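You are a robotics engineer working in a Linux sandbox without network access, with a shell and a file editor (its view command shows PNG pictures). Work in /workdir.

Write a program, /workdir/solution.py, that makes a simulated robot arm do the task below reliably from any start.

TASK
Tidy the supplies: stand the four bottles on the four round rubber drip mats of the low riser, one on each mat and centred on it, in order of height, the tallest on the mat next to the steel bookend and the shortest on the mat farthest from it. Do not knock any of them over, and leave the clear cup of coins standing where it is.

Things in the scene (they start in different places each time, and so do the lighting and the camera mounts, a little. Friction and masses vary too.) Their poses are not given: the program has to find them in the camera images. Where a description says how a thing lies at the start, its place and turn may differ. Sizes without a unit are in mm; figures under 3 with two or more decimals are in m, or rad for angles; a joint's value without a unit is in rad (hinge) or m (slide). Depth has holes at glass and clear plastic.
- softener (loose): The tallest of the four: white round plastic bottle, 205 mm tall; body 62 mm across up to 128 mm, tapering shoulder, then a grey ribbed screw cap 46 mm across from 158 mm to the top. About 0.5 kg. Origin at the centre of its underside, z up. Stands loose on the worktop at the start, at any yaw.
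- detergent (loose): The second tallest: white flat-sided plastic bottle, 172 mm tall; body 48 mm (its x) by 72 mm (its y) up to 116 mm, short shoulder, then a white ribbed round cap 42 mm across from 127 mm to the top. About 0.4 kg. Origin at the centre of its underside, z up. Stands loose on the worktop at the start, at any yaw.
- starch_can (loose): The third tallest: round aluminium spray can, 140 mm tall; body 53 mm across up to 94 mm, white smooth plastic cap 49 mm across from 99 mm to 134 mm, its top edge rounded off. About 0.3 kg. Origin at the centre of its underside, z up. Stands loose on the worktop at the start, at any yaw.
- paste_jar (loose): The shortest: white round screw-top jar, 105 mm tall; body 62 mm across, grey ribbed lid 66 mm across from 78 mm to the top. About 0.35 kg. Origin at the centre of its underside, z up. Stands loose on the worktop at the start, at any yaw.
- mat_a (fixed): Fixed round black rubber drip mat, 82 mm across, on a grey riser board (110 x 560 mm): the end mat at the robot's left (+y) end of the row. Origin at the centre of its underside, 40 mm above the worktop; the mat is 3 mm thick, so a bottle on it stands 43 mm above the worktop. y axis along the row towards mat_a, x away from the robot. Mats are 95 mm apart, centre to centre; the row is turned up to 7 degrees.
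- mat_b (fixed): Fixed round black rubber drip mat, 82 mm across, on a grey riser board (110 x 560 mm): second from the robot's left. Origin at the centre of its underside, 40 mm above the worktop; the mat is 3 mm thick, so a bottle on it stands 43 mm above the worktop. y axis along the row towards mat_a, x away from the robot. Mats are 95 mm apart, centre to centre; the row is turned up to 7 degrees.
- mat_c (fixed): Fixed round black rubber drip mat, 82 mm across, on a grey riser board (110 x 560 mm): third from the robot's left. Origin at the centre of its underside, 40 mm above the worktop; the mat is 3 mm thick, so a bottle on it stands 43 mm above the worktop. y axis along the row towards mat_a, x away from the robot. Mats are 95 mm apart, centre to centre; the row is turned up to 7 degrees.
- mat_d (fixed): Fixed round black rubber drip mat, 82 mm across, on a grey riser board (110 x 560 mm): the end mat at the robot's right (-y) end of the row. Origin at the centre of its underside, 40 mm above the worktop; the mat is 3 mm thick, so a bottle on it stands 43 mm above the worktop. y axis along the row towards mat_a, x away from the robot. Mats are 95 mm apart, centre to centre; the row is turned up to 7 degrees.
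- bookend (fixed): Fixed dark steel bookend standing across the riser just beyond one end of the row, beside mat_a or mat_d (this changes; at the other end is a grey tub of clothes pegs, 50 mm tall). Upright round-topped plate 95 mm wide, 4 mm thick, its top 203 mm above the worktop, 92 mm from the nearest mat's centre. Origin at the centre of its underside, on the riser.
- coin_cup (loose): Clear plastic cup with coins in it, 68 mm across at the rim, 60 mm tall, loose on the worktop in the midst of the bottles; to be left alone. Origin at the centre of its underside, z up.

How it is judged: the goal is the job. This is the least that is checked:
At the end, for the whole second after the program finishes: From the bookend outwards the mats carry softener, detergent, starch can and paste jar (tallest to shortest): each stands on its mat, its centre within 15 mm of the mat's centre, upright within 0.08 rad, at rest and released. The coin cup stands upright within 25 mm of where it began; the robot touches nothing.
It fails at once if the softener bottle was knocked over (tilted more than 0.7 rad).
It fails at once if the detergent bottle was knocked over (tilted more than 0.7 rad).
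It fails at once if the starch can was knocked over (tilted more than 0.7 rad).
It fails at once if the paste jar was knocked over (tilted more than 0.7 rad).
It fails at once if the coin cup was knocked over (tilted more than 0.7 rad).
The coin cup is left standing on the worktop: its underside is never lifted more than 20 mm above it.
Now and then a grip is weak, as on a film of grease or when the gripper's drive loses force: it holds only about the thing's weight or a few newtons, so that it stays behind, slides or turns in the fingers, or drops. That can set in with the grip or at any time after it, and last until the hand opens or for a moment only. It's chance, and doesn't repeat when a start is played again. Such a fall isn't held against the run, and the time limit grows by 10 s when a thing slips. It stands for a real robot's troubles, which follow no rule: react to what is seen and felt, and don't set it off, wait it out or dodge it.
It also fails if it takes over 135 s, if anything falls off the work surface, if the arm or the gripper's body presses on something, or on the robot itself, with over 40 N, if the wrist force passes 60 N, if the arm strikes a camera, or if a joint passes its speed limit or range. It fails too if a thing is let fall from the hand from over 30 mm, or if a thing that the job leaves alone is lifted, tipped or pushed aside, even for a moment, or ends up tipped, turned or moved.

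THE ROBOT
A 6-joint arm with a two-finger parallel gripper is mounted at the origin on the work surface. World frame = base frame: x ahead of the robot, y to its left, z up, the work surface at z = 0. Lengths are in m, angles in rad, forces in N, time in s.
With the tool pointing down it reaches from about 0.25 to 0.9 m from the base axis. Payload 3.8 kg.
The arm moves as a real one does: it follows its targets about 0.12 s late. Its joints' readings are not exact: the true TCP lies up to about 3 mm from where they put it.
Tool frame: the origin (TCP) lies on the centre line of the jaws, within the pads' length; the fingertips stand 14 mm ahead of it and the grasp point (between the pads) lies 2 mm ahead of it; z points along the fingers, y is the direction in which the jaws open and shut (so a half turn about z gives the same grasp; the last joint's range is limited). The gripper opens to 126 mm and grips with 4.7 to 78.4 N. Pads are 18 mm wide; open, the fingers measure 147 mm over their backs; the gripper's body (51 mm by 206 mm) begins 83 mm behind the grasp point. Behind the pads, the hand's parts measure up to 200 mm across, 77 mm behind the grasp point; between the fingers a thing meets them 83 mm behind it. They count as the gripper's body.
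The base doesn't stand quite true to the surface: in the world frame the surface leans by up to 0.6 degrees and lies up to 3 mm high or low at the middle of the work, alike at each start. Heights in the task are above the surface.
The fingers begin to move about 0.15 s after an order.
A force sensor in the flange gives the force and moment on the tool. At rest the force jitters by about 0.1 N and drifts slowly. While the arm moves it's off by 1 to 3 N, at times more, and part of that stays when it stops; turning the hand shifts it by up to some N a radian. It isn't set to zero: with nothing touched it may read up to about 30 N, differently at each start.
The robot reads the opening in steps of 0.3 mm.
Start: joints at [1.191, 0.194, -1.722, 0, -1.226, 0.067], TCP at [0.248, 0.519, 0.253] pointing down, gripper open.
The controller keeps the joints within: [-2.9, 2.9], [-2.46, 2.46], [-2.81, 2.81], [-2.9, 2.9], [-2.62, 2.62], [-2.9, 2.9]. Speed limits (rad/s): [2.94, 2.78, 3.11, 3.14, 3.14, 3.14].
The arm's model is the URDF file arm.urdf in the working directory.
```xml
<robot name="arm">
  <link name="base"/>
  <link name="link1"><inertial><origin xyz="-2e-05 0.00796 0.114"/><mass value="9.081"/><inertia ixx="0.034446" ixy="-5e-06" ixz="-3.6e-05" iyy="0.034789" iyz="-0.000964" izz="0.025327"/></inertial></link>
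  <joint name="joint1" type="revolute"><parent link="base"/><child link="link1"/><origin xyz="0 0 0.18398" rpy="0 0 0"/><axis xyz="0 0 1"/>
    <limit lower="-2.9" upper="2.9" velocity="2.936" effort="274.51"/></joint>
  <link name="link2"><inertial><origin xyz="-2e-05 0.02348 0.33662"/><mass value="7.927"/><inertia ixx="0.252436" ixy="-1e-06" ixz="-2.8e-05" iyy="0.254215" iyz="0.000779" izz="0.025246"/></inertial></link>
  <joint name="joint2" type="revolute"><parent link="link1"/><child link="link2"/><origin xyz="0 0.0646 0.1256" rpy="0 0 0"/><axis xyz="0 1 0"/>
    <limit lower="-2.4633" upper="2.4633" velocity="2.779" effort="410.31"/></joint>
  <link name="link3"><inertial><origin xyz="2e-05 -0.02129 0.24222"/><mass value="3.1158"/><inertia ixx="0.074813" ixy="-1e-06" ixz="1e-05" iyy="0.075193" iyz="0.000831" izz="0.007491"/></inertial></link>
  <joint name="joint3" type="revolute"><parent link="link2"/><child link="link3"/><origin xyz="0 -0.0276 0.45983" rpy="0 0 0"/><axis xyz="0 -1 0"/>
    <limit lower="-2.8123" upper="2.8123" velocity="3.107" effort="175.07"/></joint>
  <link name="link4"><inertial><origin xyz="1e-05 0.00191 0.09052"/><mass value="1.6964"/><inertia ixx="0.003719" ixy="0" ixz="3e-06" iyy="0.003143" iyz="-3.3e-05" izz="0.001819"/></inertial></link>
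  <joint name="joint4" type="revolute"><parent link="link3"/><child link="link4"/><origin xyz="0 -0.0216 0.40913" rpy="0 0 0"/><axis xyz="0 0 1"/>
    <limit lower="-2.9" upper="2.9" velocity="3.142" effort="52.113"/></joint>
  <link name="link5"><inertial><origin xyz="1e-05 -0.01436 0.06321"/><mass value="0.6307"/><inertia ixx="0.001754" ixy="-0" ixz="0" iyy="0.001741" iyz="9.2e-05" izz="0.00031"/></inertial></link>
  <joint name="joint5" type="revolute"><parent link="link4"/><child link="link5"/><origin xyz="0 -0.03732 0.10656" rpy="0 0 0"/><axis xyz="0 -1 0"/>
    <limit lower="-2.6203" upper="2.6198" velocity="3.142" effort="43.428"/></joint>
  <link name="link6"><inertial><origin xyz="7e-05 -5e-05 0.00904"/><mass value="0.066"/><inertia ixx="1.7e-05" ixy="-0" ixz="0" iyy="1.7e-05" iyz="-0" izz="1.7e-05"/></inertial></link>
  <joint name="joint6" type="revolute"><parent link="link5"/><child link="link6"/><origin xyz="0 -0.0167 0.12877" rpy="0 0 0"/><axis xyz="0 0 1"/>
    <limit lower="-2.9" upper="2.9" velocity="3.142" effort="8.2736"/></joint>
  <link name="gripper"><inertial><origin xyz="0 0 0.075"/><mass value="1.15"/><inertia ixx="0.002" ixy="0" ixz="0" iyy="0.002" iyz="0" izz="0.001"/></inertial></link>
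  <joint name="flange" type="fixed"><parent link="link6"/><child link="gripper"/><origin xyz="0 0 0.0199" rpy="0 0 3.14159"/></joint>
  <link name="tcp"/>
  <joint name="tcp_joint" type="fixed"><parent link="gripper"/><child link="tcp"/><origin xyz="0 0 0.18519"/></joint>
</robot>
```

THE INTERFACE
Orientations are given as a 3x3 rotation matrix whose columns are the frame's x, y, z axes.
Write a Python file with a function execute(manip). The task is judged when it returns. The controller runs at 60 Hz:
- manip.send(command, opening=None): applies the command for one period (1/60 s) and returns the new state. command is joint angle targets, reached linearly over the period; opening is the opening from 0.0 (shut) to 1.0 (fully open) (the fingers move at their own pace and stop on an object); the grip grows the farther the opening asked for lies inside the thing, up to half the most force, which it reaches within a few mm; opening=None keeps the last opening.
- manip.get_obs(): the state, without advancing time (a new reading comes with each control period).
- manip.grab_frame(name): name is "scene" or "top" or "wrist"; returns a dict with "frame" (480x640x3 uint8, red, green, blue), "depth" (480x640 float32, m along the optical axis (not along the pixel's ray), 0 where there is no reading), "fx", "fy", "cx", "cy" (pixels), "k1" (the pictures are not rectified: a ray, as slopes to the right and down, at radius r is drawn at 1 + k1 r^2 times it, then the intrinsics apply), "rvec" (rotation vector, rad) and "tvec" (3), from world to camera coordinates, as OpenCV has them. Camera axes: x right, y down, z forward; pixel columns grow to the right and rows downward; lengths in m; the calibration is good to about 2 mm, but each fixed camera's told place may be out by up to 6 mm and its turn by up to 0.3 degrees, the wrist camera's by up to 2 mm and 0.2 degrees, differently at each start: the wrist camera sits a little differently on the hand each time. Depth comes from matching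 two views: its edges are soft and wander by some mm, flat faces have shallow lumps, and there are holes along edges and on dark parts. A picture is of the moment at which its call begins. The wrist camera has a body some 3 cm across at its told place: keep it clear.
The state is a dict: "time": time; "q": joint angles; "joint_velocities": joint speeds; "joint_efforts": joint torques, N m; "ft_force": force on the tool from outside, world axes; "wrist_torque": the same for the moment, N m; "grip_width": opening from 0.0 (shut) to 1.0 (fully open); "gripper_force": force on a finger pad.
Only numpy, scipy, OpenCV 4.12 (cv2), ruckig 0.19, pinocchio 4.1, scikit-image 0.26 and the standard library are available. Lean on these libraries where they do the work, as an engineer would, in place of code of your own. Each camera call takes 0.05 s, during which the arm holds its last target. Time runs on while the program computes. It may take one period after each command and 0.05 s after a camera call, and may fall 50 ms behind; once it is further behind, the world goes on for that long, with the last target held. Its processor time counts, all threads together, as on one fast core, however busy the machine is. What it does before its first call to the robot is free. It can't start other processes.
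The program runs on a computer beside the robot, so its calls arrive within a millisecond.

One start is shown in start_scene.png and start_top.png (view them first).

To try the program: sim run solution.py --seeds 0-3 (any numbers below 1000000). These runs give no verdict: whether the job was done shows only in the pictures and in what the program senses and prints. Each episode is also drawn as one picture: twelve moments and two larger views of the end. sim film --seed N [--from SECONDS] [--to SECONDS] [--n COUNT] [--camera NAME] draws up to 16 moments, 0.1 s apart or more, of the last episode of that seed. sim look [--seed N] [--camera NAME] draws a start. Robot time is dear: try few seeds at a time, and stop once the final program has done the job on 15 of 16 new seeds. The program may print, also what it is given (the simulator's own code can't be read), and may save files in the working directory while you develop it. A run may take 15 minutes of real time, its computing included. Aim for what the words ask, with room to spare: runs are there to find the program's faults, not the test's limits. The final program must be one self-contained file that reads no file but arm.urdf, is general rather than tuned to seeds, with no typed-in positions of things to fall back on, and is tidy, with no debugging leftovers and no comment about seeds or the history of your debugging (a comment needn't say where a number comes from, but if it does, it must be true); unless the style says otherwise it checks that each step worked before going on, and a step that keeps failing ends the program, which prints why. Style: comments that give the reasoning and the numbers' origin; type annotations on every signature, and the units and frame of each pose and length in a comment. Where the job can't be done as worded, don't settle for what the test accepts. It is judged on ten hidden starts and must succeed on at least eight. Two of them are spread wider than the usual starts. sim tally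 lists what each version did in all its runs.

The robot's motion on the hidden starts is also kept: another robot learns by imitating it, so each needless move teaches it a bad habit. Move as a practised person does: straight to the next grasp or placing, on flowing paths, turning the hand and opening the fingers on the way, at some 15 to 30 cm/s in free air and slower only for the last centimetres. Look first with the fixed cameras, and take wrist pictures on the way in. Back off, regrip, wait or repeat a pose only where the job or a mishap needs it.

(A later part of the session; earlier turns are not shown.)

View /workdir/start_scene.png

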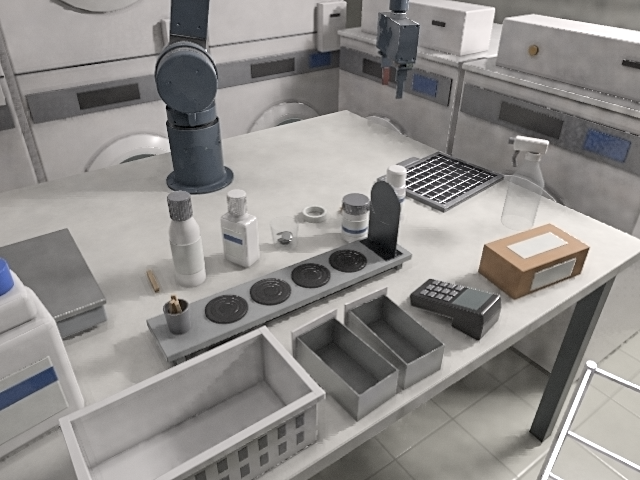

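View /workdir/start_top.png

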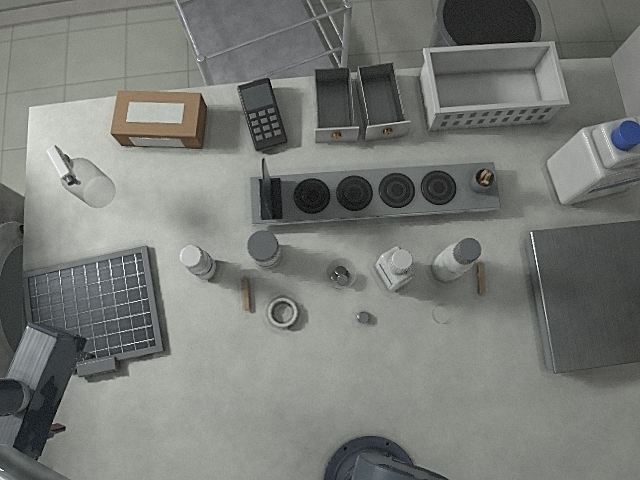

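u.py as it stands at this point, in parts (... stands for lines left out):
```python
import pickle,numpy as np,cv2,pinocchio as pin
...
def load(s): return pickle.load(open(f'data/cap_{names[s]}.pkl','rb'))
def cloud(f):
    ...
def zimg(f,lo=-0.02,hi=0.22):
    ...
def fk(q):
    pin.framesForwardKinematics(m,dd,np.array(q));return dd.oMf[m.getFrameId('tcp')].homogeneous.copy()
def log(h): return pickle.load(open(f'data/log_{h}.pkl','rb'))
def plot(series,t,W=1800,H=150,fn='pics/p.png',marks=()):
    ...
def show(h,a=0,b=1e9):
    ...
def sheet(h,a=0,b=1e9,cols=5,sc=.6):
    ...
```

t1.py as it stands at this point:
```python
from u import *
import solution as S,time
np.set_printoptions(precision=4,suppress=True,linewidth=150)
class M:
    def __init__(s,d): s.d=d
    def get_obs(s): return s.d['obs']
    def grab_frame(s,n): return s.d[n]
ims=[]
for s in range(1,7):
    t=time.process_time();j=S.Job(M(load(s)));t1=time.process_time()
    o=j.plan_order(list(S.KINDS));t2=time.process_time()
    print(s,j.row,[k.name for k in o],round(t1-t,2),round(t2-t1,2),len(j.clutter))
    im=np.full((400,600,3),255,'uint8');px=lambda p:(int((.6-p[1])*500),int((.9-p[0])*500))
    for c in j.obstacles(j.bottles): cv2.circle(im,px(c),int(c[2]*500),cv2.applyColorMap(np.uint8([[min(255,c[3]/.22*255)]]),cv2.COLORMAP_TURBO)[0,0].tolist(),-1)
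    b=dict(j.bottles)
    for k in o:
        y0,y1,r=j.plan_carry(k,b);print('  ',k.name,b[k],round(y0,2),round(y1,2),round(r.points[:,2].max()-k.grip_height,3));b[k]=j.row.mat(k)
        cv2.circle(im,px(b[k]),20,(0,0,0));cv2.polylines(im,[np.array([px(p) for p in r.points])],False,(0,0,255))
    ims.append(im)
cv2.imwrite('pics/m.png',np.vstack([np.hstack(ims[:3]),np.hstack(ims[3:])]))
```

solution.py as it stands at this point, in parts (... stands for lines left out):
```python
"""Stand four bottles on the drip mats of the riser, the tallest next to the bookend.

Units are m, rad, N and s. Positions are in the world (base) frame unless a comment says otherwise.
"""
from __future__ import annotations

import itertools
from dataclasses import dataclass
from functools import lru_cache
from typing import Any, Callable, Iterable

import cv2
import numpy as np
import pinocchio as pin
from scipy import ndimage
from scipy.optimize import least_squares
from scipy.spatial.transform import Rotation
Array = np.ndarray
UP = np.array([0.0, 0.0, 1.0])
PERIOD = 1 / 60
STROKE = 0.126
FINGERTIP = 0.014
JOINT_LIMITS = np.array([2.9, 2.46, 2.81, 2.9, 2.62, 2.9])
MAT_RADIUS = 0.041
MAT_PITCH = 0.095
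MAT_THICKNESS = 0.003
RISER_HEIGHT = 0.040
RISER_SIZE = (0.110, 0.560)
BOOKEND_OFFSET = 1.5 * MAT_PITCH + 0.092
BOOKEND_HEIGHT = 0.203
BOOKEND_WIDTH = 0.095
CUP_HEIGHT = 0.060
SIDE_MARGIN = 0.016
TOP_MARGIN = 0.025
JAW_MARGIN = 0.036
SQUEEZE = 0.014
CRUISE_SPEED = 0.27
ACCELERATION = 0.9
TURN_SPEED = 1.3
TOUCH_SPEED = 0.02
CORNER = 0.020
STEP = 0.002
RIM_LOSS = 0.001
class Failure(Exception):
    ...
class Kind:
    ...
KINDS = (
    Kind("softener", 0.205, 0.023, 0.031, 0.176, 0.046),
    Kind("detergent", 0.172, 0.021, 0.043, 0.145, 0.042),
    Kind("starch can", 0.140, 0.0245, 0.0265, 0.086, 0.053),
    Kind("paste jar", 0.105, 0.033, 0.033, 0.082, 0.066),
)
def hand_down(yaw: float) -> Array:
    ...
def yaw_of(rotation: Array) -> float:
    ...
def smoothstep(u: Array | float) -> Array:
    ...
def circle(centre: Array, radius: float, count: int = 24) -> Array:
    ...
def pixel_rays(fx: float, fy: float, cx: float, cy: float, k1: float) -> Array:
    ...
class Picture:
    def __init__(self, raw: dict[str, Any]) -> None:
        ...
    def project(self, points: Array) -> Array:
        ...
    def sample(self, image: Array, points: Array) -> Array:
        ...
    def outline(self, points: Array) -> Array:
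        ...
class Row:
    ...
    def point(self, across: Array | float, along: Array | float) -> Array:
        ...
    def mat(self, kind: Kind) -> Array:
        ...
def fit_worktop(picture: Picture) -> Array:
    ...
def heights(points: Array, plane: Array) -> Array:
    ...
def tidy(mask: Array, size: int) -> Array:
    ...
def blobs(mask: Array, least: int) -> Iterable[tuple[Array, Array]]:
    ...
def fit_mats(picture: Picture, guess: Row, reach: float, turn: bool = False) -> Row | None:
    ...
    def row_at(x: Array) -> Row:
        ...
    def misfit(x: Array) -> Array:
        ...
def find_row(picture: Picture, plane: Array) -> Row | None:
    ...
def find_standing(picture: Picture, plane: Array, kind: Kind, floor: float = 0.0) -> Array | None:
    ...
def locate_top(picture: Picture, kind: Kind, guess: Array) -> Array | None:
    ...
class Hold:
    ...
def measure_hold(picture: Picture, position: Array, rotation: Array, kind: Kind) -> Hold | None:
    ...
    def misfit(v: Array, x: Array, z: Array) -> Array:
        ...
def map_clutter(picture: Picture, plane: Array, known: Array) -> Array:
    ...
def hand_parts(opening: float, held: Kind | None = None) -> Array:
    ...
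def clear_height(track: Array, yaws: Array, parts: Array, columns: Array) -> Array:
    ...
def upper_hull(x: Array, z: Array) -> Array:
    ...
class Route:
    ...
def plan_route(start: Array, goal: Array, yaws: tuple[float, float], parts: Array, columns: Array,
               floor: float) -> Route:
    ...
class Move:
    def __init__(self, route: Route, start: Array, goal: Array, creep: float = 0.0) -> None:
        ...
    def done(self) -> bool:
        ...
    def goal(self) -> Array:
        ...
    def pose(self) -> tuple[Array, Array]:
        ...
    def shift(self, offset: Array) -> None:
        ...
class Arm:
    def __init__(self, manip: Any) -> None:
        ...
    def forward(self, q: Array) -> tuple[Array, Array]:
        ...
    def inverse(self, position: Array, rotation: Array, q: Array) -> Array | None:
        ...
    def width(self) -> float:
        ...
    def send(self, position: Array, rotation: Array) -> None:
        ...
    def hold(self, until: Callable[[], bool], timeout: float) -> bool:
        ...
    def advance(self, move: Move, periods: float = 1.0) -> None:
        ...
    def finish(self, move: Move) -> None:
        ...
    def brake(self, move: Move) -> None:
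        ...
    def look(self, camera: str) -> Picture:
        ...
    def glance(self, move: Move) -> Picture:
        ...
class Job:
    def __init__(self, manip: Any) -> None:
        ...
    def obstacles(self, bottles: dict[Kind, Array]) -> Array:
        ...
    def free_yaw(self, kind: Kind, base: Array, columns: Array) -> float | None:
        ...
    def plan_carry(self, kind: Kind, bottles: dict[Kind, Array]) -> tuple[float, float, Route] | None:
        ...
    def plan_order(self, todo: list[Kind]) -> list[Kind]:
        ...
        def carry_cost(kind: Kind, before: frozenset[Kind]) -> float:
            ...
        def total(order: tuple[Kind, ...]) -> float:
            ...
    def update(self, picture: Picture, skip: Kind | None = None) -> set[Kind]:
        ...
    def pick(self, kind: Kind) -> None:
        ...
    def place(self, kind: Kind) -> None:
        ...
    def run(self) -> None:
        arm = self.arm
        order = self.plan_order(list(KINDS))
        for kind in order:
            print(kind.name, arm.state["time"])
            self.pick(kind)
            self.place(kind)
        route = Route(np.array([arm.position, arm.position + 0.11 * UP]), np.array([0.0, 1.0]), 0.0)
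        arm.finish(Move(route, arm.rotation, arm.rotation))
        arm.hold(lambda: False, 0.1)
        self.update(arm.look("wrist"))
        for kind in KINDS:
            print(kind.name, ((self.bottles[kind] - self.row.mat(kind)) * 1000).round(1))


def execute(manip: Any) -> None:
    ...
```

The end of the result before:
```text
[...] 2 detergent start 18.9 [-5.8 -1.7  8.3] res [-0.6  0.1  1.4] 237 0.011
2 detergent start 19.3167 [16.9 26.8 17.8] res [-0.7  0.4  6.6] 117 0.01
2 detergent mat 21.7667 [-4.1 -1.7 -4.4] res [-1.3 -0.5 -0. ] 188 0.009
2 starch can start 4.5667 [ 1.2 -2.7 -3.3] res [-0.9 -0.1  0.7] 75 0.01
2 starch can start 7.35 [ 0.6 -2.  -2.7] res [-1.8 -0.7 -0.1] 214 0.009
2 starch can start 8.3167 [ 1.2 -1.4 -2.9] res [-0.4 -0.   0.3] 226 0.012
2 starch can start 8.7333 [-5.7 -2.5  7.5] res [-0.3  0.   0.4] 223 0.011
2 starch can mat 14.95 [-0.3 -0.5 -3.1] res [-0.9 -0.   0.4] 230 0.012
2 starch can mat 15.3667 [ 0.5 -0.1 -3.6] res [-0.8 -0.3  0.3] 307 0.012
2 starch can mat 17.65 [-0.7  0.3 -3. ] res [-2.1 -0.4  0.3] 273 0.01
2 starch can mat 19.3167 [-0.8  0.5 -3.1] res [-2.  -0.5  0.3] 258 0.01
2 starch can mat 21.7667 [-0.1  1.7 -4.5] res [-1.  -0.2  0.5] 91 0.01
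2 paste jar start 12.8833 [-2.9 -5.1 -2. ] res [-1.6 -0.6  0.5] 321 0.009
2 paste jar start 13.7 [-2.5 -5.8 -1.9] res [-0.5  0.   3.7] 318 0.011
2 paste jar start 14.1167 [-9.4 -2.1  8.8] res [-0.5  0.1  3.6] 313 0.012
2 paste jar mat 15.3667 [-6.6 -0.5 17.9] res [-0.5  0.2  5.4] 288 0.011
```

```bash
cd /workdir; cat > a6.py <<'E'
from u import *
import sys
rows,pics=log('f0d246');rows=[r for r in rows if 2<r[2]['time']<13.5];t=np.array([r[2]['time'] for r in rows])
qc=np.array([r[0] for r in rows]);qa=np.array([r[2]['q'] for r in rows])
for j in range(6):
    e=[np.std(np.interp(t-l,t,qc[:,j])-qa[:,j]) for l in np.arange(.05,.25,.005)];print(j,round(.05+.005*np.argmin(e),3),min(e))
Tc=np.array([fk(q) for q in qc]);Ta=np.array([fk(q) for q in qa]);pc=Tc[:,:3,3];pa=Ta[:,:3,3]
d=np.array([np.interp(t-.12,t,pc[:,i]) for i in range(3)]).T
plot([('z',np.c_[pc[:,2],pa[:,2]]),('x',np.c_[pc[:,0],pa[:,0]]),('err',(pa-d)*1000),('tilt',Ta[:,:2,2]),('qerr123',np.array([qa[:,j]-np.interp(t-.12,t,qc[:,j]) for j in (0,1,2,4)]).T)],t,H=200,marks=[p[1]['time'] for p in pics])
E
python3 a6.py
```

View /workdir/pics/p.png

```text
0 0.115 0.0016909863890659724
1 0.13 0.004283838789428449
2 0.13 0.0029544529096492346
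3 0.22 2.2133888981350633e-05
4 0.13 0.004685124421878756
5 0.11 0.0016669272946368263
```

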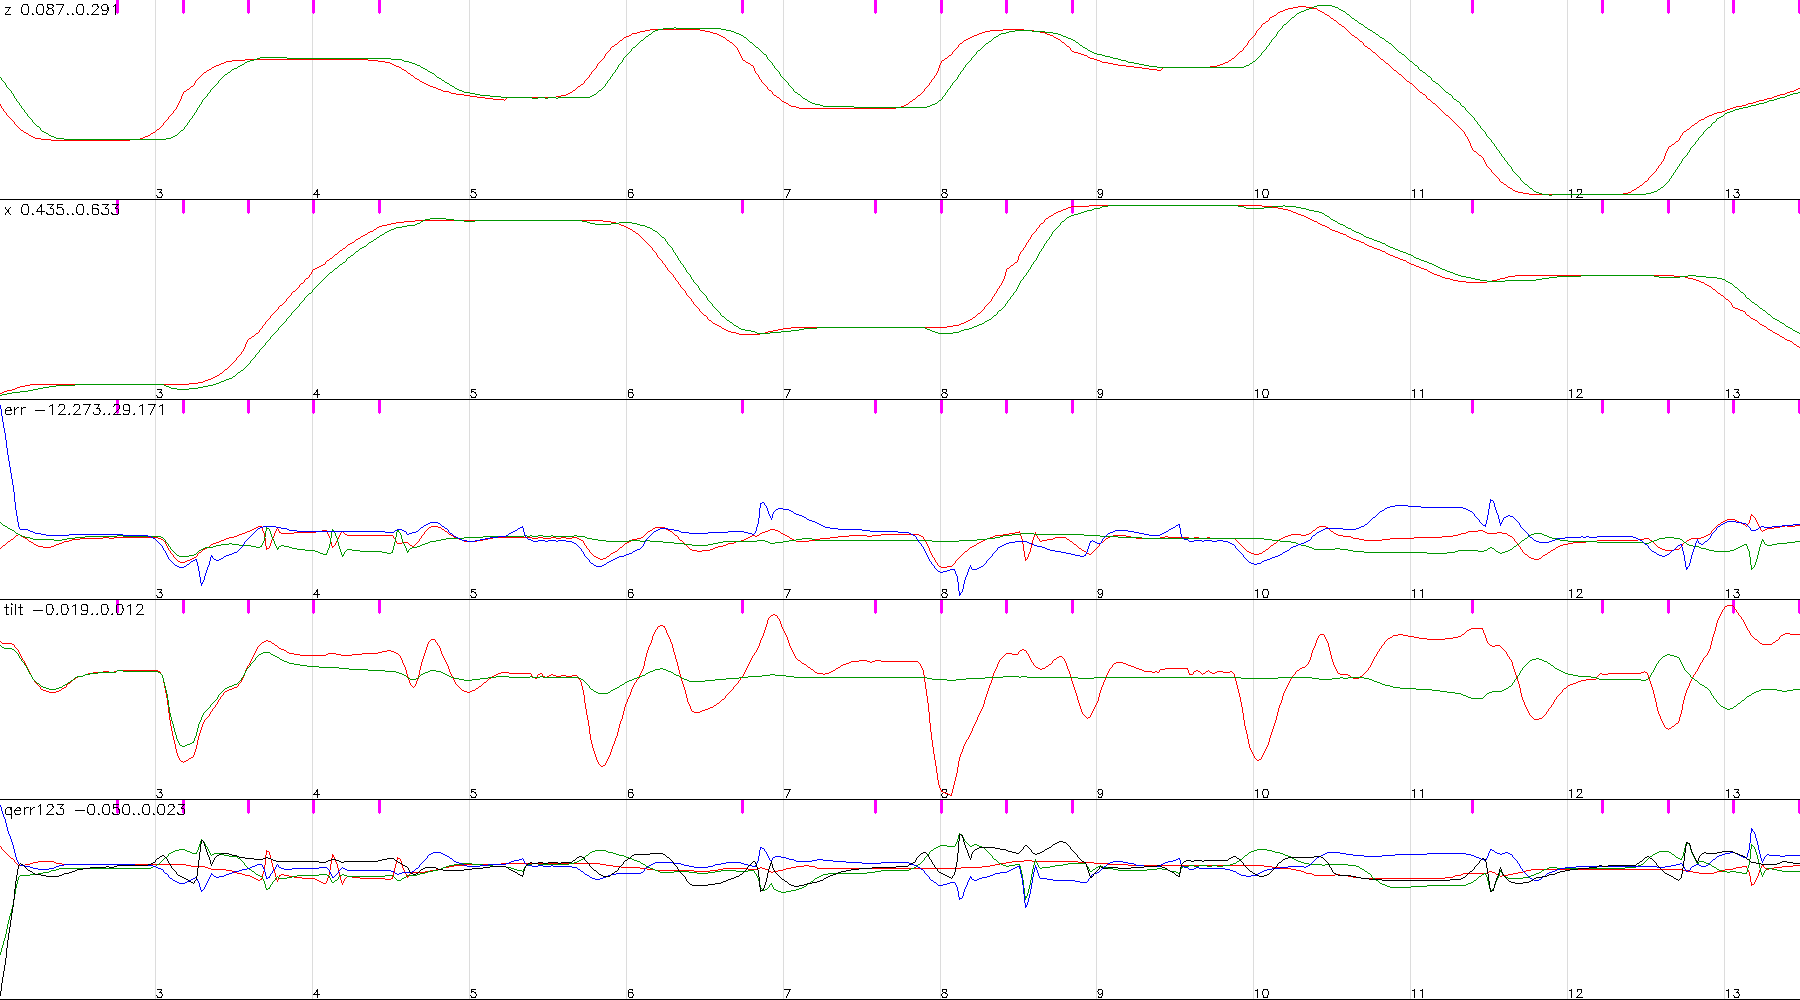

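```bash
cd /workdir; cat > wrap.txt <<'E'

_execute = execute
class _Log:
    def __init__(s, m): s.m=m; s.rows=[]; s.pics=[]; s.t0=None; s.n=0; s.was=False
    def get_obs(s): return s.m.get_obs()
    def send(s,q,o=None):
        if s.rows and INJECT:
            r=s.rows[-1][2]; held=r['gripper_force']>20
            if held and not s.was:
                s.n+=1
                if s.n==INJECT[0]: s.t0=r['time']+INJECT[1]; s.w=r['grip_width']
            s.was=held
            if s.t0 and s.t0<r['time']<s.t0+INJECT[2]: o=s.w+INJECT[3]/126
        r=s.m.send(q,o); s.rows.append((np.array(q),o,r)); return r
    def grab_frame(s,n):
        t=s.m.get_obs(); f=s.m.grab_frame(n); s.pics.append((n,t,f)); return f
def execute(manip):
    import pickle,hashlib
    l=_Log(manip)
    try: _execute(l)
    finally:
        h=hashlib.md5(np.asarray(l.pics[0][2]['tvec']).tobytes()).hexdigest()[:6]
        t=np.array([r[2]['time'] for r in l.rows]); gaps=np.diff(t)
        print('log',h,'gaps',[(round(float(a),2),round(float(g),2)) for a,g in zip(t,gaps) if g>0.08])
        pickle.dump((l.rows,len(l.pics)),open(f'data/log_{h}.pkl','wb'))
        for i in range(0,len(l.pics),20): pickle.dump(l.pics[i:i+20],open(f'data/log_{h}_{i}.pkl','wb'))
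E
cat >> u.py <<'E'
def log(h):
    r,n=pickle.load(open(f'data/log_{h}.pkl','rb'))
    if isinstance(n,int): n=sum((pickle.load(open(f'data/log_{h}_{i}.pkl','rb')) for i in range(0,n,20)),[])
    return r,n
E
df -h . | tail -1
(cat solution.py; echo "INJECT=(1,0.9,0.4,6)"; cat wrap.txt) | sed 's/for kind in order:/for kind in order[:1]:/' > droptest.py; sim run droptest.py --seeds 3
```

```text
/dev/vda        252G  2.4G   79G   3% /
seed 3: ran (8.18 s, 0.22 s of it while the program computed)
  peaks (forces smoothed over 0.04 s; joint_speed as a share of its limit): {'wrist_N': 14.55, 'joint_speed': 0.34}
  printed:
    softener 0.0
       softener moved by [1.4 5.8 1.5]
     seen ['softener']
     grip 0.04356867469879518 33.94455134868622
         (2.67, [-2.1, -27.7], -0.002, 39, None)
         (2.88, [-1.9, -15.1], 0.011, 39, None)
         (3.1, None, None, 0, None)
         (3.32, None, None, 0, None)
         (3.53, None, None, 0, None)
         (3.75, None, None, 0, None)
         (3.97, None, None, 0, None)
         (4.18, None, None, 0, [-0.7, 0.4, -3.2])
         (4.4, None, None, 0, [0.0, 0.1, -0.1])
         (4.62, None, None, 0, [-0.1, -0.1, 0.3])
         (4.83, None, None, 0, [-0.1, 0.0, -0.3])
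        rows [[-0.7, 0.4, -3.2], [0.0, 0.1, -0.1], [-0.1, -0.1, 0.3], [-0.1, 0.0, -0.3]]
       paste jar moved by [ 2.4  1.1 -1.4]
    softener [0. 0. 0.]
    detergent [-163.5 -239.2  -38.8]
    starch can [-123.8   55.7  -40.5]
    paste jar [-185.3  246.2  -43.7]
    log d85bc3 gaps []
seed 3 drawn, picture: /workdir/pics/film_15_3.png
1 run
```

View /workdir/pics/film_15_3.png

```bash
cd /workdir; python3 -c "
from u import *
show('d85bc3',1,5)"; sim tally
```

View /workdir/pics/p.png

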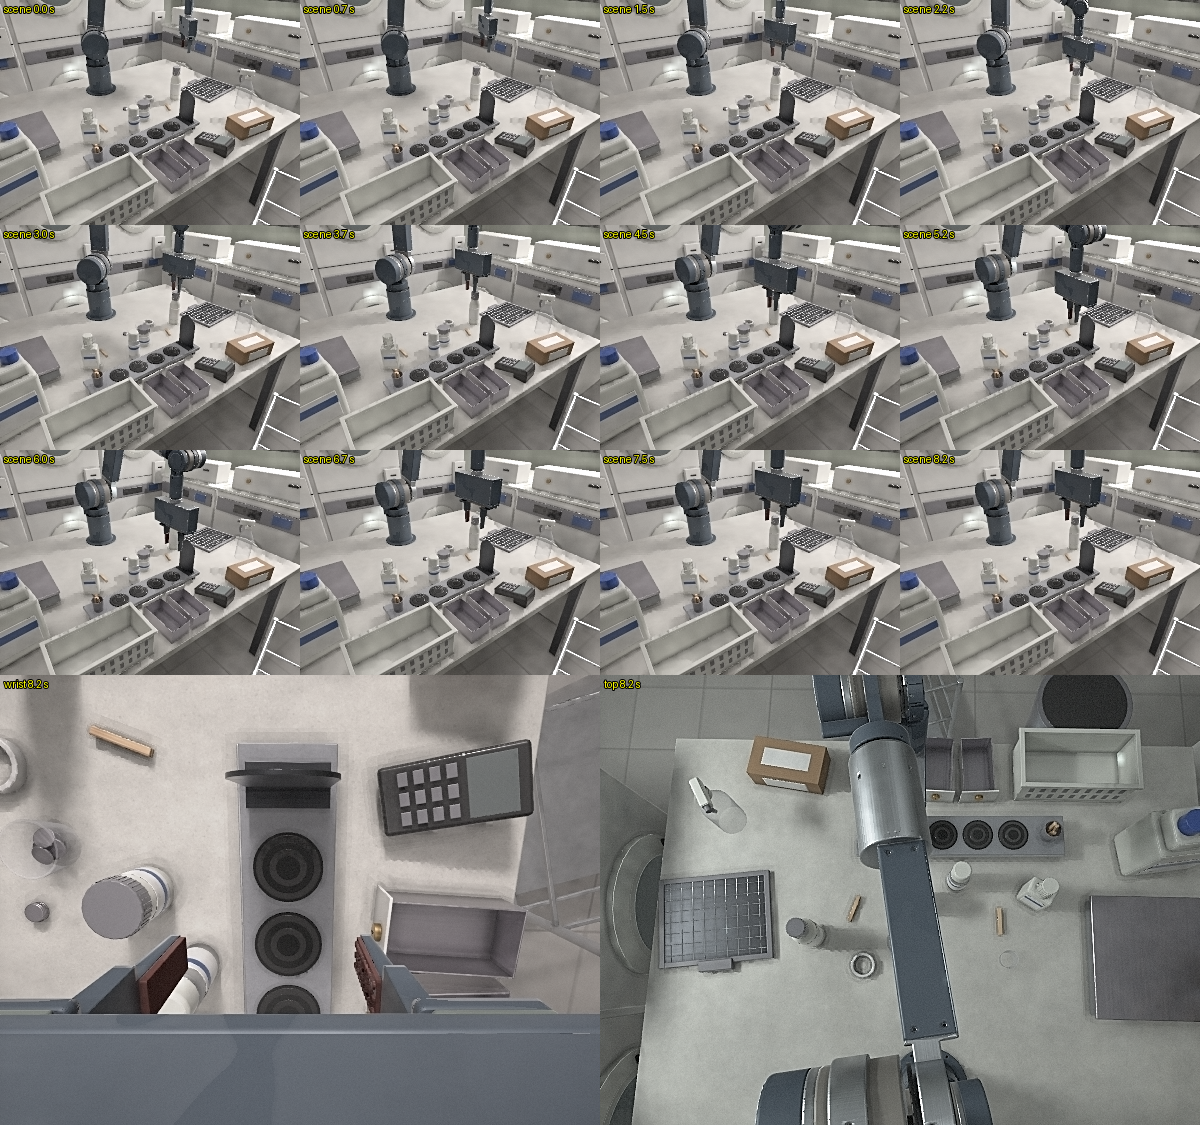

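```text
version 1, cap.py: 6 runs, on seeds 1-6; peak wrist force 0 N, highest fall 0 mm, largest shift of a thing to be left alone 0 mm
version 2, dev.py: 2 runs, on seeds 1-2; peak wrist force 27 N, highest fall 0 mm, largest shift of a thing to be left alone 0 mm
version 3, dev.py: 6 runs, on seeds 3-8; peak wrist force 33 N, highest fall 0 mm, largest shift of a thing to be left alone 0 mm
version 4, droptest.py: 1 runs, on seeds 3; peak wrist force 15 N, highest fall 0 mm, largest shift of a thing to be left alone 0 mm
The program as it stands hasn't run.
```

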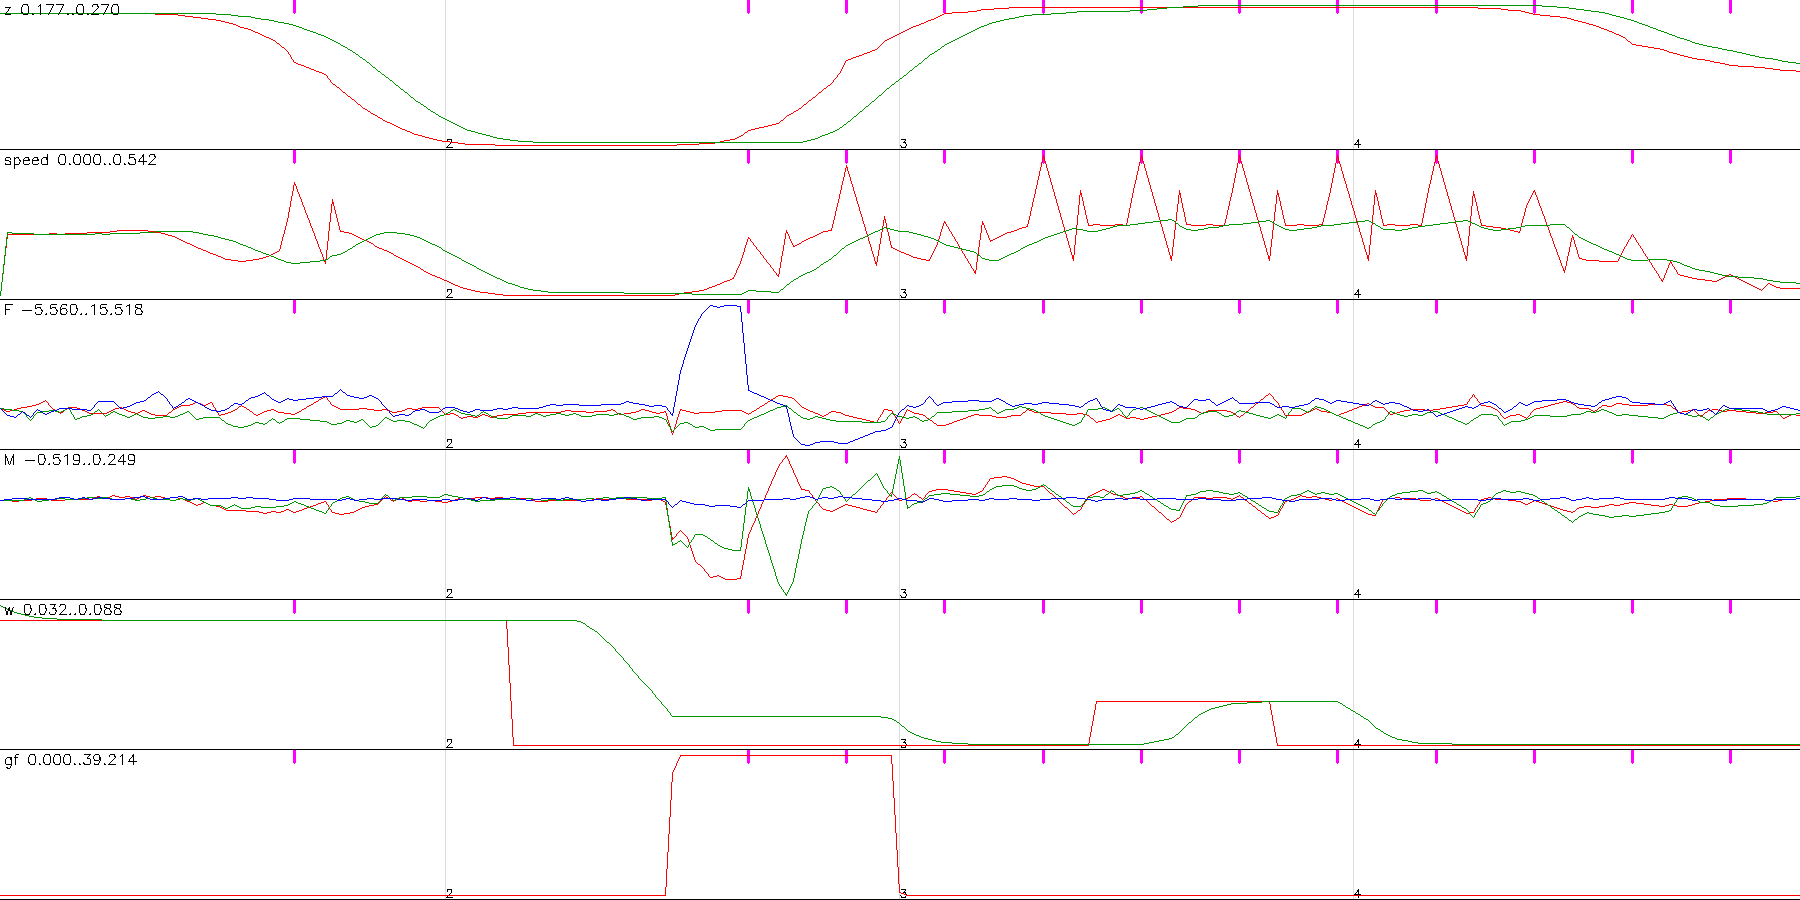

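```bash
cd /workdir; cat > solution.py <<'E'
"""Stand four bottles on the drip mats of the riser, the tallest next to the bookend.

The top camera finds the riser, the bottles (told apart by their heights) and the clutter. Each bottle is then
taken from above and carried low to its mat on one rounded path. Wrist pictures taken on the move correct the
aim, as the top camera may be out by over 10 mm, and watch the bottle in the fingers, as a weak grip can leave
the pad force unchanged. A bottle that slides is set down and gripped again; one that is lost is looked for and,
if it lies on its side, stood up.

Units: m, rad, N, s. Positions and rotations are in the world (base) frame unless a comment says otherwise.
A bottle's "base" is the centre of its underside. A "pose" is the TCP's position and rotation matrix.
"""
from __future__ import annotations

import itertools
from collections import Counter
from dataclasses import dataclass
from functools import lru_cache
from typing import Any, Callable, Iterator, NamedTuple

import cv2
import numpy as np
import pinocchio as pin
from scipy import ndimage
from scipy.optimize import least_squares
from scipy.spatial.transform import Rotation

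Array = np.ndarray
UP = np.array([0.0, 0.0, 1.0])

# The robot, from its description.
PERIOD = 1 / 60  # s
STROKE = 0.126  # m between the open pads
FINGERTIP = 0.014  # m ahead of the TCP
JOINT_LIMITS = np.array([2.9, 2.46, 2.81, 2.9, 2.62, 2.9])  # rad

# The scene, from the task (m; heights above the worktop).
MAT_RADIUS = 0.041
MAT_THICKNESS = 0.003
MAT_HEIGHT = 0.043
MAT_OFFSETS = 0.095 * np.array([1.5, 0.5, -0.5, -1.5])  # along the row from its middle
RISER_WIDTH, RISER_LENGTH = 0.110, 0.560
BOOKEND_OFFSET = MAT_OFFSETS[0] + 0.092
BOOKEND_WIDTH, BOOKEND_HEIGHT = 0.095, 0.203
CUP_HEIGHT = 0.060

# Clearances (m).
SIDE_MARGIN = 0.015  # in passing; under the 21 mm between the softener and the detergent's corner on their mats
TIGHT_MARGIN = 0.006  # around a fallen bottle, which lies where it likes
TOP_MARGIN = 0.025  # over things; rounding a path's corners uses up about half of it
JAW_MARGIN = 0.036  # jaws wider than the bottle: 18 mm a side, more than the top camera's error
SQUEEZE = 0.014  # jaws ordered this far inside a bottle: full force, and a plain drop in width if it is lost
ON_MAT = 0.010  # a bottle farther from its mat's centre is placed again; the task allows 15 mm

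# Motion.
CRUISE_SPEED = 0.27  # m/s
TOUCH_SPEED = 0.018  # m/s; the arm's 0.12 s lag makes the touch-down force grow with it
TURN_SPEED = 1.2  # rad/s
ACCELERATION = 0.8  # m/s^2
CORNER = 0.020  # m, width of the Gaussian that rounds a path
OVERTRAVEL = 0.005  # m aimed below a surface, so that the touch comes in spite of height errors
TOUCH_FORCE = 4.0  # N of sudden rise; the sensor is off by 1 to 3 N on the move
BUMP_FORCE = 25.0  # N of change that only a collision explains
TRIES = 4  # per bottle


class Mishap(Exception):
    """A step went wrong in a way that a fresh look and another try may mend."""


class Failure(Exception):
    """The job cannot go on."""


class Pose(NamedTuple):
    position: Array  # m
    rotation: Array  # columns: the tool's axes


@dataclass(frozen=True)
class Kind:
    """A bottle's shape and where it is gripped (m; heights above its underside)."""
    name: str
    height: float
    shoulder: float  # where the body ends
    neck: float  # where the cap begins
    cap_radius: float
    body_widths: tuple[float, ...]  # one if round, two if flat-sided
    radius: float  # of a circle about its axis that holds all of it
    grip_height: float  # of the TCP
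    grip_width: float


# Tallest first. Grips are above the centre of mass and deep, to leave length to slide on: the two tall bottles
# have the fingertips 4 mm above the foot of the cap, the two short ones just above the height of the coin cup.
KINDS = (
    Kind("softener", 0.205, 0.128, 0.158, 0.023, (0.062,), 0.031, 0.176, 0.046),
    Kind("detergent", 0.172, 0.116, 0.127, 0.021, (0.048, 0.072), 0.043, 0.145, 0.042),
    Kind("starch can", 0.140, 0.094, 0.099, 0.0245, (0.053,), 0.0265, 0.084, 0.053),
    Kind("paste jar", 0.105, 0.076, 0.078, 0.033, (0.062,), 0.033, 0.081, 0.066),
)


# ---------------------------------------------------------------------------------------------------- geometry

def hand_down(yaw: float) -> Array:
    """Rotation of the tool pointing down, its x axis (the camera's side) at the given heading (rad)."""
    c, s = np.cos(yaw), np.sin(yaw)
    return np.array([[c, s, 0.0], [s, -c, 0.0], [0.0, 0.0, -1.0]])


def pitched(rotation: Array, angle: float) -> Array:
    """The tool rotation turned about its jaw axis; a positive angle (rad) swings its z towards its x."""
    return rotation @ pin.exp3(np.array([0.0, angle, 0.0]))


def apart(a: Array, b: Array) -> float:
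    """Horizontal distance (m) between two points."""
    return float(np.hypot(a[0] - b[0], a[1] - b[1]))


def smoothstep(u: Array) -> Array:
    u = np.clip(u, 0.0, 1.0)
    return u * u * (3 - 2 * u)


def circle(centre: Array, radius: float, count: int = 24) -> Array:
    """Points (m) on a horizontal circle."""
    angles = np.linspace(0, 2 * np.pi, count, endpoint=False)
    return centre + radius * np.stack([np.cos(angles), np.sin(angles), 0 * angles], -1)


def lattice(*spans: tuple[float, float], pitch: float) -> Array:
    """Points that fill a box, given as (low, high) for each axis, at most `pitch` (m) apart."""
    axes = [np.linspace(low, high, int(np.ceil((high - low) / pitch)) + 1) for low, high in spans]
    return np.stack(np.meshgrid(*axes), -1).reshape(-1, len(spans))


@dataclass
class Row:
    """The row of mats."""
    centre: Array  # m, between the two middle mats, level with their tops
    angle: float  # rad, of the row's x axis (away from the robot)
    bookend_side: int = 1  # +1 at the row's +y end, -1 at the other

    def point(self, across: Array | float, along: Array | float) -> Array:
        """World points at the given x and y (m) of the row's frame."""
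        c, s = np.cos(self.angle), np.sin(self.angle)
        return self.centre + np.multiply.outer(across, [c, s, 0]) + np.multiply.outer(along, [-s, c, 0])

    def local(self, points: Array) -> tuple[Array, Array]:
        """The x and y (m) of world points in the row's frame."""
        c, s = np.cos(self.angle), np.sin(self.angle)
        x, y = points[..., 0] - self.centre[0], points[..., 1] - self.centre[1]
        return c * x + s * y, c * y - s * x

    def mat(self, kind: Kind) -> Array:
        """Where this bottle's base belongs (m)."""
        return self.point(0.0, self.bookend_side * MAT_OFFSETS[KINDS.index(kind)])


@dataclass
class Lying:
    """A bottle on its side."""
    base: Array  # m
    axis: Array  # unit vector from the base to the cap
    width: float  # m, of the body as seen from above


@dataclass
class Hold:
    """How a bottle sits in the fingers, in the tool frame. The pads leave it free only in the x-z plane."""
    top: Array  # m, centre of the cap's top
    tilt: float  # rad, of its downward axis from the tool's z towards the tool's x

    def base(self, kind: Kind) -> Array:
        return self.top + kind.height * np.array([np.sin(self.tilt), 0.0, np.cos(self.tilt)])


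# -------------------------------------------------------------------------------------------------- perception

@lru_cache
def pixel_rays(fx: float, fy: float, cx: float, cy: float, k1: float) -> Array:
    """Each pixel's ray in the camera frame, scaled to unit depth, with the lens distortion undone."""
    v, u = np.mgrid[:480, :640].astype(np.float32)
    x, y = (u - cx) / fx, (v - cy) / fy
    scale = np.ones_like(x)
    for _ in range(6):
        scale = 1 + k1 * (x * x + y * y) / scale**2
    return np.stack([x / scale, y / scale, np.ones_like(x)], -1)


class Picture:
    """A camera frame with a world point (m; NaN in the holes) for each pixel."""

    def __init__(self, raw: dict[str, Any], correction: Array | float = 0.0) -> None:
        """`correction` (m) is added to the camera's told place."""
        self.lens = tuple(float(raw[key]) for key in ("fx", "fy", "cx", "cy", "k1"))
        self.rotation = cv2.Rodrigues(np.asarray(raw["rvec"], float))[0]  # world to camera
        self.origin = correction - self.rotation.T @ np.ravel(raw["tvec"])
        self.rays = cv2.transform(pixel_rays(*self.lens), self.rotation.T)
        depth = cv2.medianBlur(raw["depth"], 3)  # fills the holes of single pixels
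        depth[depth <= 0] = np.nan
        self.points = self.rays * depth[..., None] + self.origin.astype(np.float32)
        self.z = self.points[..., 2].copy()
        self.grey = cv2.GaussianBlur(cv2.cvtColor(raw["frame"], cv2.COLOR_RGB2GRAY).astype(np.float32), (5, 5), 1)

    def project(self, points: Array) -> Array:
        """Pixel (column, row) of world points."""
        fx, fy, cx, cy, k1 = self.lens
        local = (points - self.origin) @ self.rotation.T
        slopes = local[..., :2] / np.maximum(local[..., 2:], 0.01)
        # Far outside the view the distortion formula would fold back into it.
        radius2 = np.minimum((slopes**2).sum(-1, keepdims=True), 1.5)
        return (slopes * (1 + k1 * radius2) * (fx, fy) + (cx, cy)).astype(np.float32)

    def sample(self, image: Array, points: Array) -> Array:
        """A float image's values where world points are drawn; NaN outside the view."""
        pixels = self.project(points).reshape(-1, points.shape[-2], 2)
        return cv2.remap(image, pixels, None, cv2.INTER_LINEAR, borderValue=np.nan).reshape(points.shape[:-1])

    def outline(self, points: Array) -> Array:
        """Mask of the pixels that the convex hull of world points covers."""
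        mask = np.zeros(self.z.shape, np.uint8)
        cv2.fillConvexPoly(mask, cv2.convexHull(self.project(points).round().astype(np.int32)), 1)
        return mask > 0


def tidy(mask: Array, size: int) -> Array:
    """The mask without parts thinner than `size` pixels, such as the false points along depth edges."""
    filled = cv2.morphologyEx(mask.astype(np.uint8), cv2.MORPH_CLOSE, np.ones((3, 3)))
    return cv2.morphologyEx(filled, cv2.MORPH_OPEN, np.ones((size, size))) > 0


def blobs(picture: Picture, mask: Array, least: int) -> Iterator[Array]:
    """World points (m) of each connected part of the mask that has at least `least` of them."""
    labels, _ = ndimage.label(mask)
    for label, box in enumerate(ndimage.find_objects(labels), 1):
        points = picture.points[box][(labels[box] == label) & np.isfinite(picture.z[box])]
        if len(points) >= least:
            yield points


def fit_worktop(picture: Picture) -> Array:
    """The worktop's plane (a, b, c): z = a x + b y + c (m)."""
    points = picture.points[::5, ::5].reshape(-1, 3)
    points = points[(np.abs(points[:, 2]) < 0.025) & (np.hypot(points[:, 0], points[:, 1]) < 0.9)]
    basis = np.c_[points[:, :2], np.ones(len(points))]
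    plane = np.array([0.0, 0.0, np.median(points[:, 2])])
    for band in (0.008, 0.005, 0.003):
        near = np.abs(basis @ plane - points[:, 2]) < band
        plane = np.linalg.lstsq(basis[near], points[near, 2], rcond=None)[0]
    return plane


def worktop_z(points: Array, plane: Array) -> Array:
    """The worktop's z (m) under world points."""
    return points[..., 0] * plane[0] + points[..., 1] * plane[1] + plane[2]


def fit_mats(picture: Picture, guess: Row, reach: float, turn: bool = False) -> Row | None:
    """Refine the row from the mats' dark-to-light rims, sought within `reach` (m) of where `guess` has them.

    The row's angle is fitted only if `turn` is set, since that takes a view of most of the row.
    """
    radii = MAT_RADIUS + np.arange(-reach - 0.002, reach + 0.0021, 0.0005)
    spokes = circle(np.zeros(3), 1.0, 48)
    probes = guess.point(0.0, MAT_OFFSETS)[:, None, None] + spokes[:, None] * radii[:, None]
    rise = picture.sample(picture.z, probes) - guess.centre[2]
    on_board = np.abs(rise) < 0.012
    clear = ~(rise > 0.012).any(-1) & on_board.any(-1)  # spokes that no bottle or finger covers
    if clear.sum() < 12:
        return None
    inside = rise[(clear[..., None] & on_board) & (radii < MAT_RADIUS)]
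    level = guess.centre[2] + (np.median(inside) if len(inside) else 0.0)
    probes[..., 2] = level - MAT_THICKNESS / 2  # the near rim shows the mat's foot, the far rim its top
    shade = np.log(picture.sample(picture.grey, probes) + 10)
    step = np.nan_to_num(shade[..., 8:] - shade[..., :-8])  # brightening over 4 mm outwards
    step[rise[..., 8:] < -0.012] = 0.0  # the board's own edge
    mat, spoke = np.nonzero(clear & (step.max(-1) > 0.15))
    if len(mat) < (90 if turn else 12):
        return None
    edges = probes[mat, spoke, step[mat, spoke].argmax(-1) + 4]

    def row_at(x: Array) -> Row:
        return Row(np.array([x[0], x[1], level]), x[2] if turn else guess.angle, guess.bookend_side)

    def misfit(x: Array) -> Array:
        return np.hypot(*(edges - row_at(x).point(0.0, MAT_OFFSETS[mat]))[:, :2].T) - MAT_RADIUS

    fit = least_squares(misfit, [*guess.centre[:2], guess.angle][:2 + turn], loss="cauchy", f_scale=0.0015,
                        max_nfev=15)
    agree = np.abs(fit.fun) < 0.002
    normals = spokes[spoke[agree], :2]
    # A short arc fixes the centre in one direction only.
    pinned = np.linalg.eigvalsh(normals.T @ normals)[0] > 5
    return row_at(fit.x) if pinned and agree.mean() > 0.7 else None


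def find_row(picture: Picture, plane: Array) -> Row | None:
    """The riser as a long level board, the mats as four dark discs on it, and the bookend's end."""
    height = picture.z - worktop_z(picture.points, plane)
    rims = [np.vstack([circle(np.array([0.0, y, 0.0]), MAT_RADIUS + d) for y in MAT_OFFSETS]) for d in (-0.004, 0.004)]
    for points in blobs(picture, tidy(np.abs(height - MAT_HEIGHT + 0.002) < 0.008, 5), 2500):
        (x, y), size, degrees = cv2.minAreaRect(points[:, :2].copy())
        if abs(min(size) - RISER_WIDTH) > 0.04 or max(size) < 0.7 * RISER_LENGTH:
            continue
        rough = Row(np.array([x, y, plane @ (x, y, 1) + MAT_HEIGHT]), np.radians((degrees + 45) % 90 - 45))
        # The bookend or a bottle may hide an end of the board, so slide the pattern of mats along it.
        shifts = lattice((-0.015, 0.015), (-0.08, 0.08), (0.0, 0.0), pitch=0.003)
        inner, outer = (picture.sample(picture.grey, rough.point(*(shifts[:, None] + rim).transpose(2, 0, 1)[:2]))
                        for rim in rims)
        rough.centre = rough.point(*shifts[np.nansum(np.clip(outer - inner, -20, 20), -1).argmax(), :2])
        row = fit_mats(picture, rough, 0.006, turn=True)
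        if row is None:
            continue
        # At the other end, the tub and its pegs stay below 0.13 m.
        across, along = row.local(picture.points[(height > 0.13) & (height < BOOKEND_HEIGHT + 0.01)])
        right, left = (np.sum((np.abs(across) < BOOKEND_WIDTH / 2) & (np.abs(along - side * BOOKEND_OFFSET) < 0.02))
                       for side in (-1, 1))
        if max(left, right) > 10 + 3 * min(left, right):
            row.bookend_side = 1 if left > right else -1
            return row
    return None


def find_standing(picture: Picture, plane: Array, row: Row, kind: Kind) -> Array | None:
    """Base (m) of the bottle if it stands anywhere in view: a free level disc of its cap's size at its height."""
    across, along = row.local(picture.points)
    on_riser = (np.abs(across) < RISER_WIDTH / 2 + 0.01) & (np.abs(along) < RISER_LENGTH / 2)
    excess = picture.z - worktop_z(picture.points, plane) - on_riser * MAT_HEIGHT - kind.height
    best, best_misfit = None, 0.014
    for points in blobs(picture, tidy(np.abs(excess + 0.002) < 0.008, 3), 80):
        top = np.array([*points[:, :2].mean(0), np.median(points[:, 2])], float)
        around = picture.sample(picture.z, circle(top, kind.cap_radius + 0.014))
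        if not 0.25 < np.hypot(*top[:2]) < 0.85 or np.sum(around > top[2] - 0.01) > 6:
            continue
        radii = 2 * np.sqrt(np.linalg.eigvalsh(np.cov(points[:, :2].T)))  # a disc's is twice its deviation
        misfit = np.abs(radii - kind.cap_radius).sum()
        if misfit < best_misfit:
            best, best_misfit = top - kind.height * UP, misfit
    return best


def locate_cap(picture: Picture, kind: Kind, guess: Array) -> Array | None:
    """Base (m) of a bottle standing near `guess`, from the rim of its cap in a wrist picture.

    The hand often hides a part of the cap, so a circle is fitted to the stretch of rim that is in the open.
    """
    top, reach = guess + kind.height * UP, kind.cap_radius + 0.03
    around = picture.project(circle(top, reach)).astype(int).clip(0)
    points = picture.points[around[:, 1].min():around[:, 1].max(), around[:, 0].min():around[:, 0].max()]
    z = points[..., 2]
    near = np.hypot(points[..., 0] - top[0], points[..., 1] - top[1]) < reach
    levels = z[near & (np.abs(z - top[2]) < 0.02)]
    if len(levels) < 400:
        return None
    counts, bins = np.histogram(levels, 20)
    level = np.median(levels[np.abs(levels - bins[counts.argmax()]) < 0.003])
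    disc = tidy(near & (np.abs(z - level) < 0.007), 7)
    contours, _ = cv2.findContours(disc.astype(np.uint8), cv2.RETR_EXTERNAL, cv2.CHAIN_APPROX_NONE)
    if not contours:
        return None
    columns, rows = max(contours, key=cv2.contourArea)[:, 0].T
    hidden = cv2.dilate((z > level + 0.012).astype(np.uint8), np.ones((15, 15)), borderValue=1)
    outline = points[rows, columns, :2].astype(float)
    rim = outline[(hidden[rows, columns] == 0) & np.isfinite(outline[:, 0])]
    if len(rim) < 40:
        return None
    radius = kind.cap_radius - 0.0015  # caps measure this much smaller in the depth pictures
    fit = least_squares(lambda centre: np.hypot(*(rim - centre).T) - radius, np.nanmean(outline, 0),
                        loss="cauchy", f_scale=0.001, max_nfev=20)
    agree = np.abs(fit.fun) < 0.002
    sectors = np.unique(np.arctan2(*(rim[agree] - fit.x).T) // np.radians(20))
    return np.array([*fit.x, level - kind.height]) if agree.mean() > 0.75 and len(sectors) >= 8 else None


def measure_hold(picture: Picture, pose: Pose, kind: Kind) -> Hold | None:
    """The bottle between the fingers, from the corner that its cap's top and side make in the tool's x-z plane."""
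    points = (picture.points[::2, 200:400:2].reshape(-1, 3) - pose.position) @ pose.rotation
    x, y, z = points.T
    x, _, z = points[(np.abs(y) < 0.007) & (np.abs(x) < 0.05) & (z > -0.07) & (z < 0.035)].T
    if len(x) < 100:
        return None

    def offsets(corner: Array) -> tuple[Array, Array]:
        """The points' distances below the top and outside the side of a corner (tilt, level, front)."""
        c, s = np.cos(corner[0]), np.sin(corner[0])
        return c * z + s * x - corner[1], c * x - s * z - corner[2]

    def misfit(corner: Array) -> Array:
        below, outside = offsets(corner)
        return np.maximum(-below, outside)

    guesses = []
    for tilt in np.arange(-0.5, 0.51, 0.05):
        below, outside = offsets(np.array([tilt, 0.0, 0.0]))
        level = np.percentile(below, 15)
        side = (below > level + 0.006) & (below < level + 0.024)
        if side.sum() >= 10:
            guesses.append(np.array([tilt, level, np.median(outside[side])]))
    if not guesses:
        return None
    guess = max(guesses, key=lambda corner: np.sum(np.abs(misfit(corner)) < 0.001))
    below, outside = offsets(guess)
    on_cap = (below < 0.024) & (np.maximum(below, -outside) > 0.006)  # without the rounded edge itself
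    fit = least_squares(lambda corner: misfit(corner)[on_cap], guess, loss="cauchy", f_scale=0.0007,
                        x_scale=(1, 0.02, 0.02), max_nfev=10)
    tilt, level, front = fit.x
    top = pitched(np.eye(3), tilt) @ (front - kind.cap_radius + 0.001, 0.0, level)
    return Hold(top, tilt) if np.mean(np.abs(fit.fun) < 0.0015) > 0.6 and abs(top[0]) < 0.025 else None


def find_lying(picture: Picture, plane: Array, known: Relief, kind: Kind) -> Lying | None:
    """The bottle on its side: a low thing of its length and width that `known` does not account for."""
    seen = np.nan_to_num(picture.points, nan=-1.0)
    new = (seen[..., 2] > known.at(seen) + 0.012) & (seen[..., 2] - worktop_z(seen, plane) < 0.14)
    best, best_misfit = None, np.inf
    for points in blobs(picture, tidy(new & (np.hypot(seen[..., 0], seen[..., 1]) > 0.2), 5), 500):
        # Keep the highest point of each 2 mm cell, so that the angle of view does not weight the shape.
        points = points[np.argsort(-points[:, 2])].astype(float)
        points = points[np.unique(np.round(points[:, :2] / 0.002), axis=0, return_index=True)[1]]
        centre = points[:, :2].mean(0)
        heading = np.linalg.eigh(np.cov(points[:, :2].T))[1][:, 1]
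        for direction in (heading, -heading):
            lying, misfit = fit_lying(points, centre, direction, kind)
            if misfit < best_misfit:
                best, best_misfit = lying, misfit
    return best if best_misfit < 0.002 else None


def fit_lying(points: Array, centre: Array, heading: Array, kind: Kind) -> tuple[Lying | None, float]:
    """Fit the bottle's surface to points (m), its cap towards `heading`; gives it and the mean misfit (m)."""
    length, width = (np.ptp((points[:, :2] - centre) @ d) for d in (heading, (-heading[1], heading[0])))
    if abs(length - kind.height) > 0.035 or not min(kind.body_widths) - 0.015 < width < max(kind.body_widths) + 0.03:
        return None, np.inf
    points = points[::1 + len(points) // 800]
    fits = []
    for width, depth in zip(kind.body_widths, kind.body_widths[::-1]):
        def lying_at(x: Array) -> Lying:
            axis = np.array([np.cos(x[3]) * np.cos(x[4]), np.sin(x[3]) * np.cos(x[4]), np.sin(x[4])])
            return Lying(x[:3] - axis * kind.height / 2, axis, width)

        def misfit(x: Array) -> Array:
            """Distances from a surface whose section is a rounded rectangle (or circle) that ends as the cap."""
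            lying, side = lying_at(x), np.array([-np.sin(x[3]), np.cos(x[3]), 0.0])
            along, aside, up = ((points - lying.base) @ v for v in (lying.axis, side, np.cross(lying.axis, side)))
            half_width, half_depth, rounding = (
                np.interp(along, (kind.shoulder, kind.neck), (body, kind.cap_radius))
                for body in (width / 2, depth / 2, width / 2 if width == depth else 0.008))
            u, v = np.abs(aside) - half_width + rounding, np.abs(up) - half_depth + rounding
            radial = np.hypot(np.maximum(u, 0), np.maximum(v, 0)) + np.minimum(np.maximum(u, v), 0) - rounding
            return np.maximum(radial, np.abs(along - kind.height / 2) - kind.height / 2)

        start = [*centre, np.percentile(points[:, 2], 80) - depth / 2, np.arctan2(heading[1], heading[0]), 0.0]
        fit = least_squares(misfit, start, loss="soft_l1", f_scale=0.001, x_scale=(1, 1, 1, 20, 20), max_nfev=30)
        fits.append((lying_at(fit.x), float(np.minimum(np.abs(fit.fun), 0.004).mean())))
    return min(fits, key=lambda fit: fit[1])


class Relief:
    """A map of the highest z (m) over each spot of the worktop."""
    CELL = 0.003  # m
    SHAPE = (400, 500)

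    def __init__(self, grid: Array, corner: Array) -> None:
        """`corner` is the world x and y (m) of the grid's first cell."""
        self.grid, self.corner = grid, corner

    @classmethod
    def of_clutter(cls, picture: Picture, plane: Array, ignored: Array) -> Relief:
        """The map of all that the top camera sees outside the `ignored` pixels."""
        corner = np.array([-0.15, -0.75])
        cells = np.stack(np.indices(cls.SHAPE), -1) * cls.CELL + corner
        relief = cls(worktop_z(cells, plane).astype(np.float32), corner)
        solid = picture.points[(picture.z - worktop_z(picture.points, plane) > 0.007) & ~ignored]
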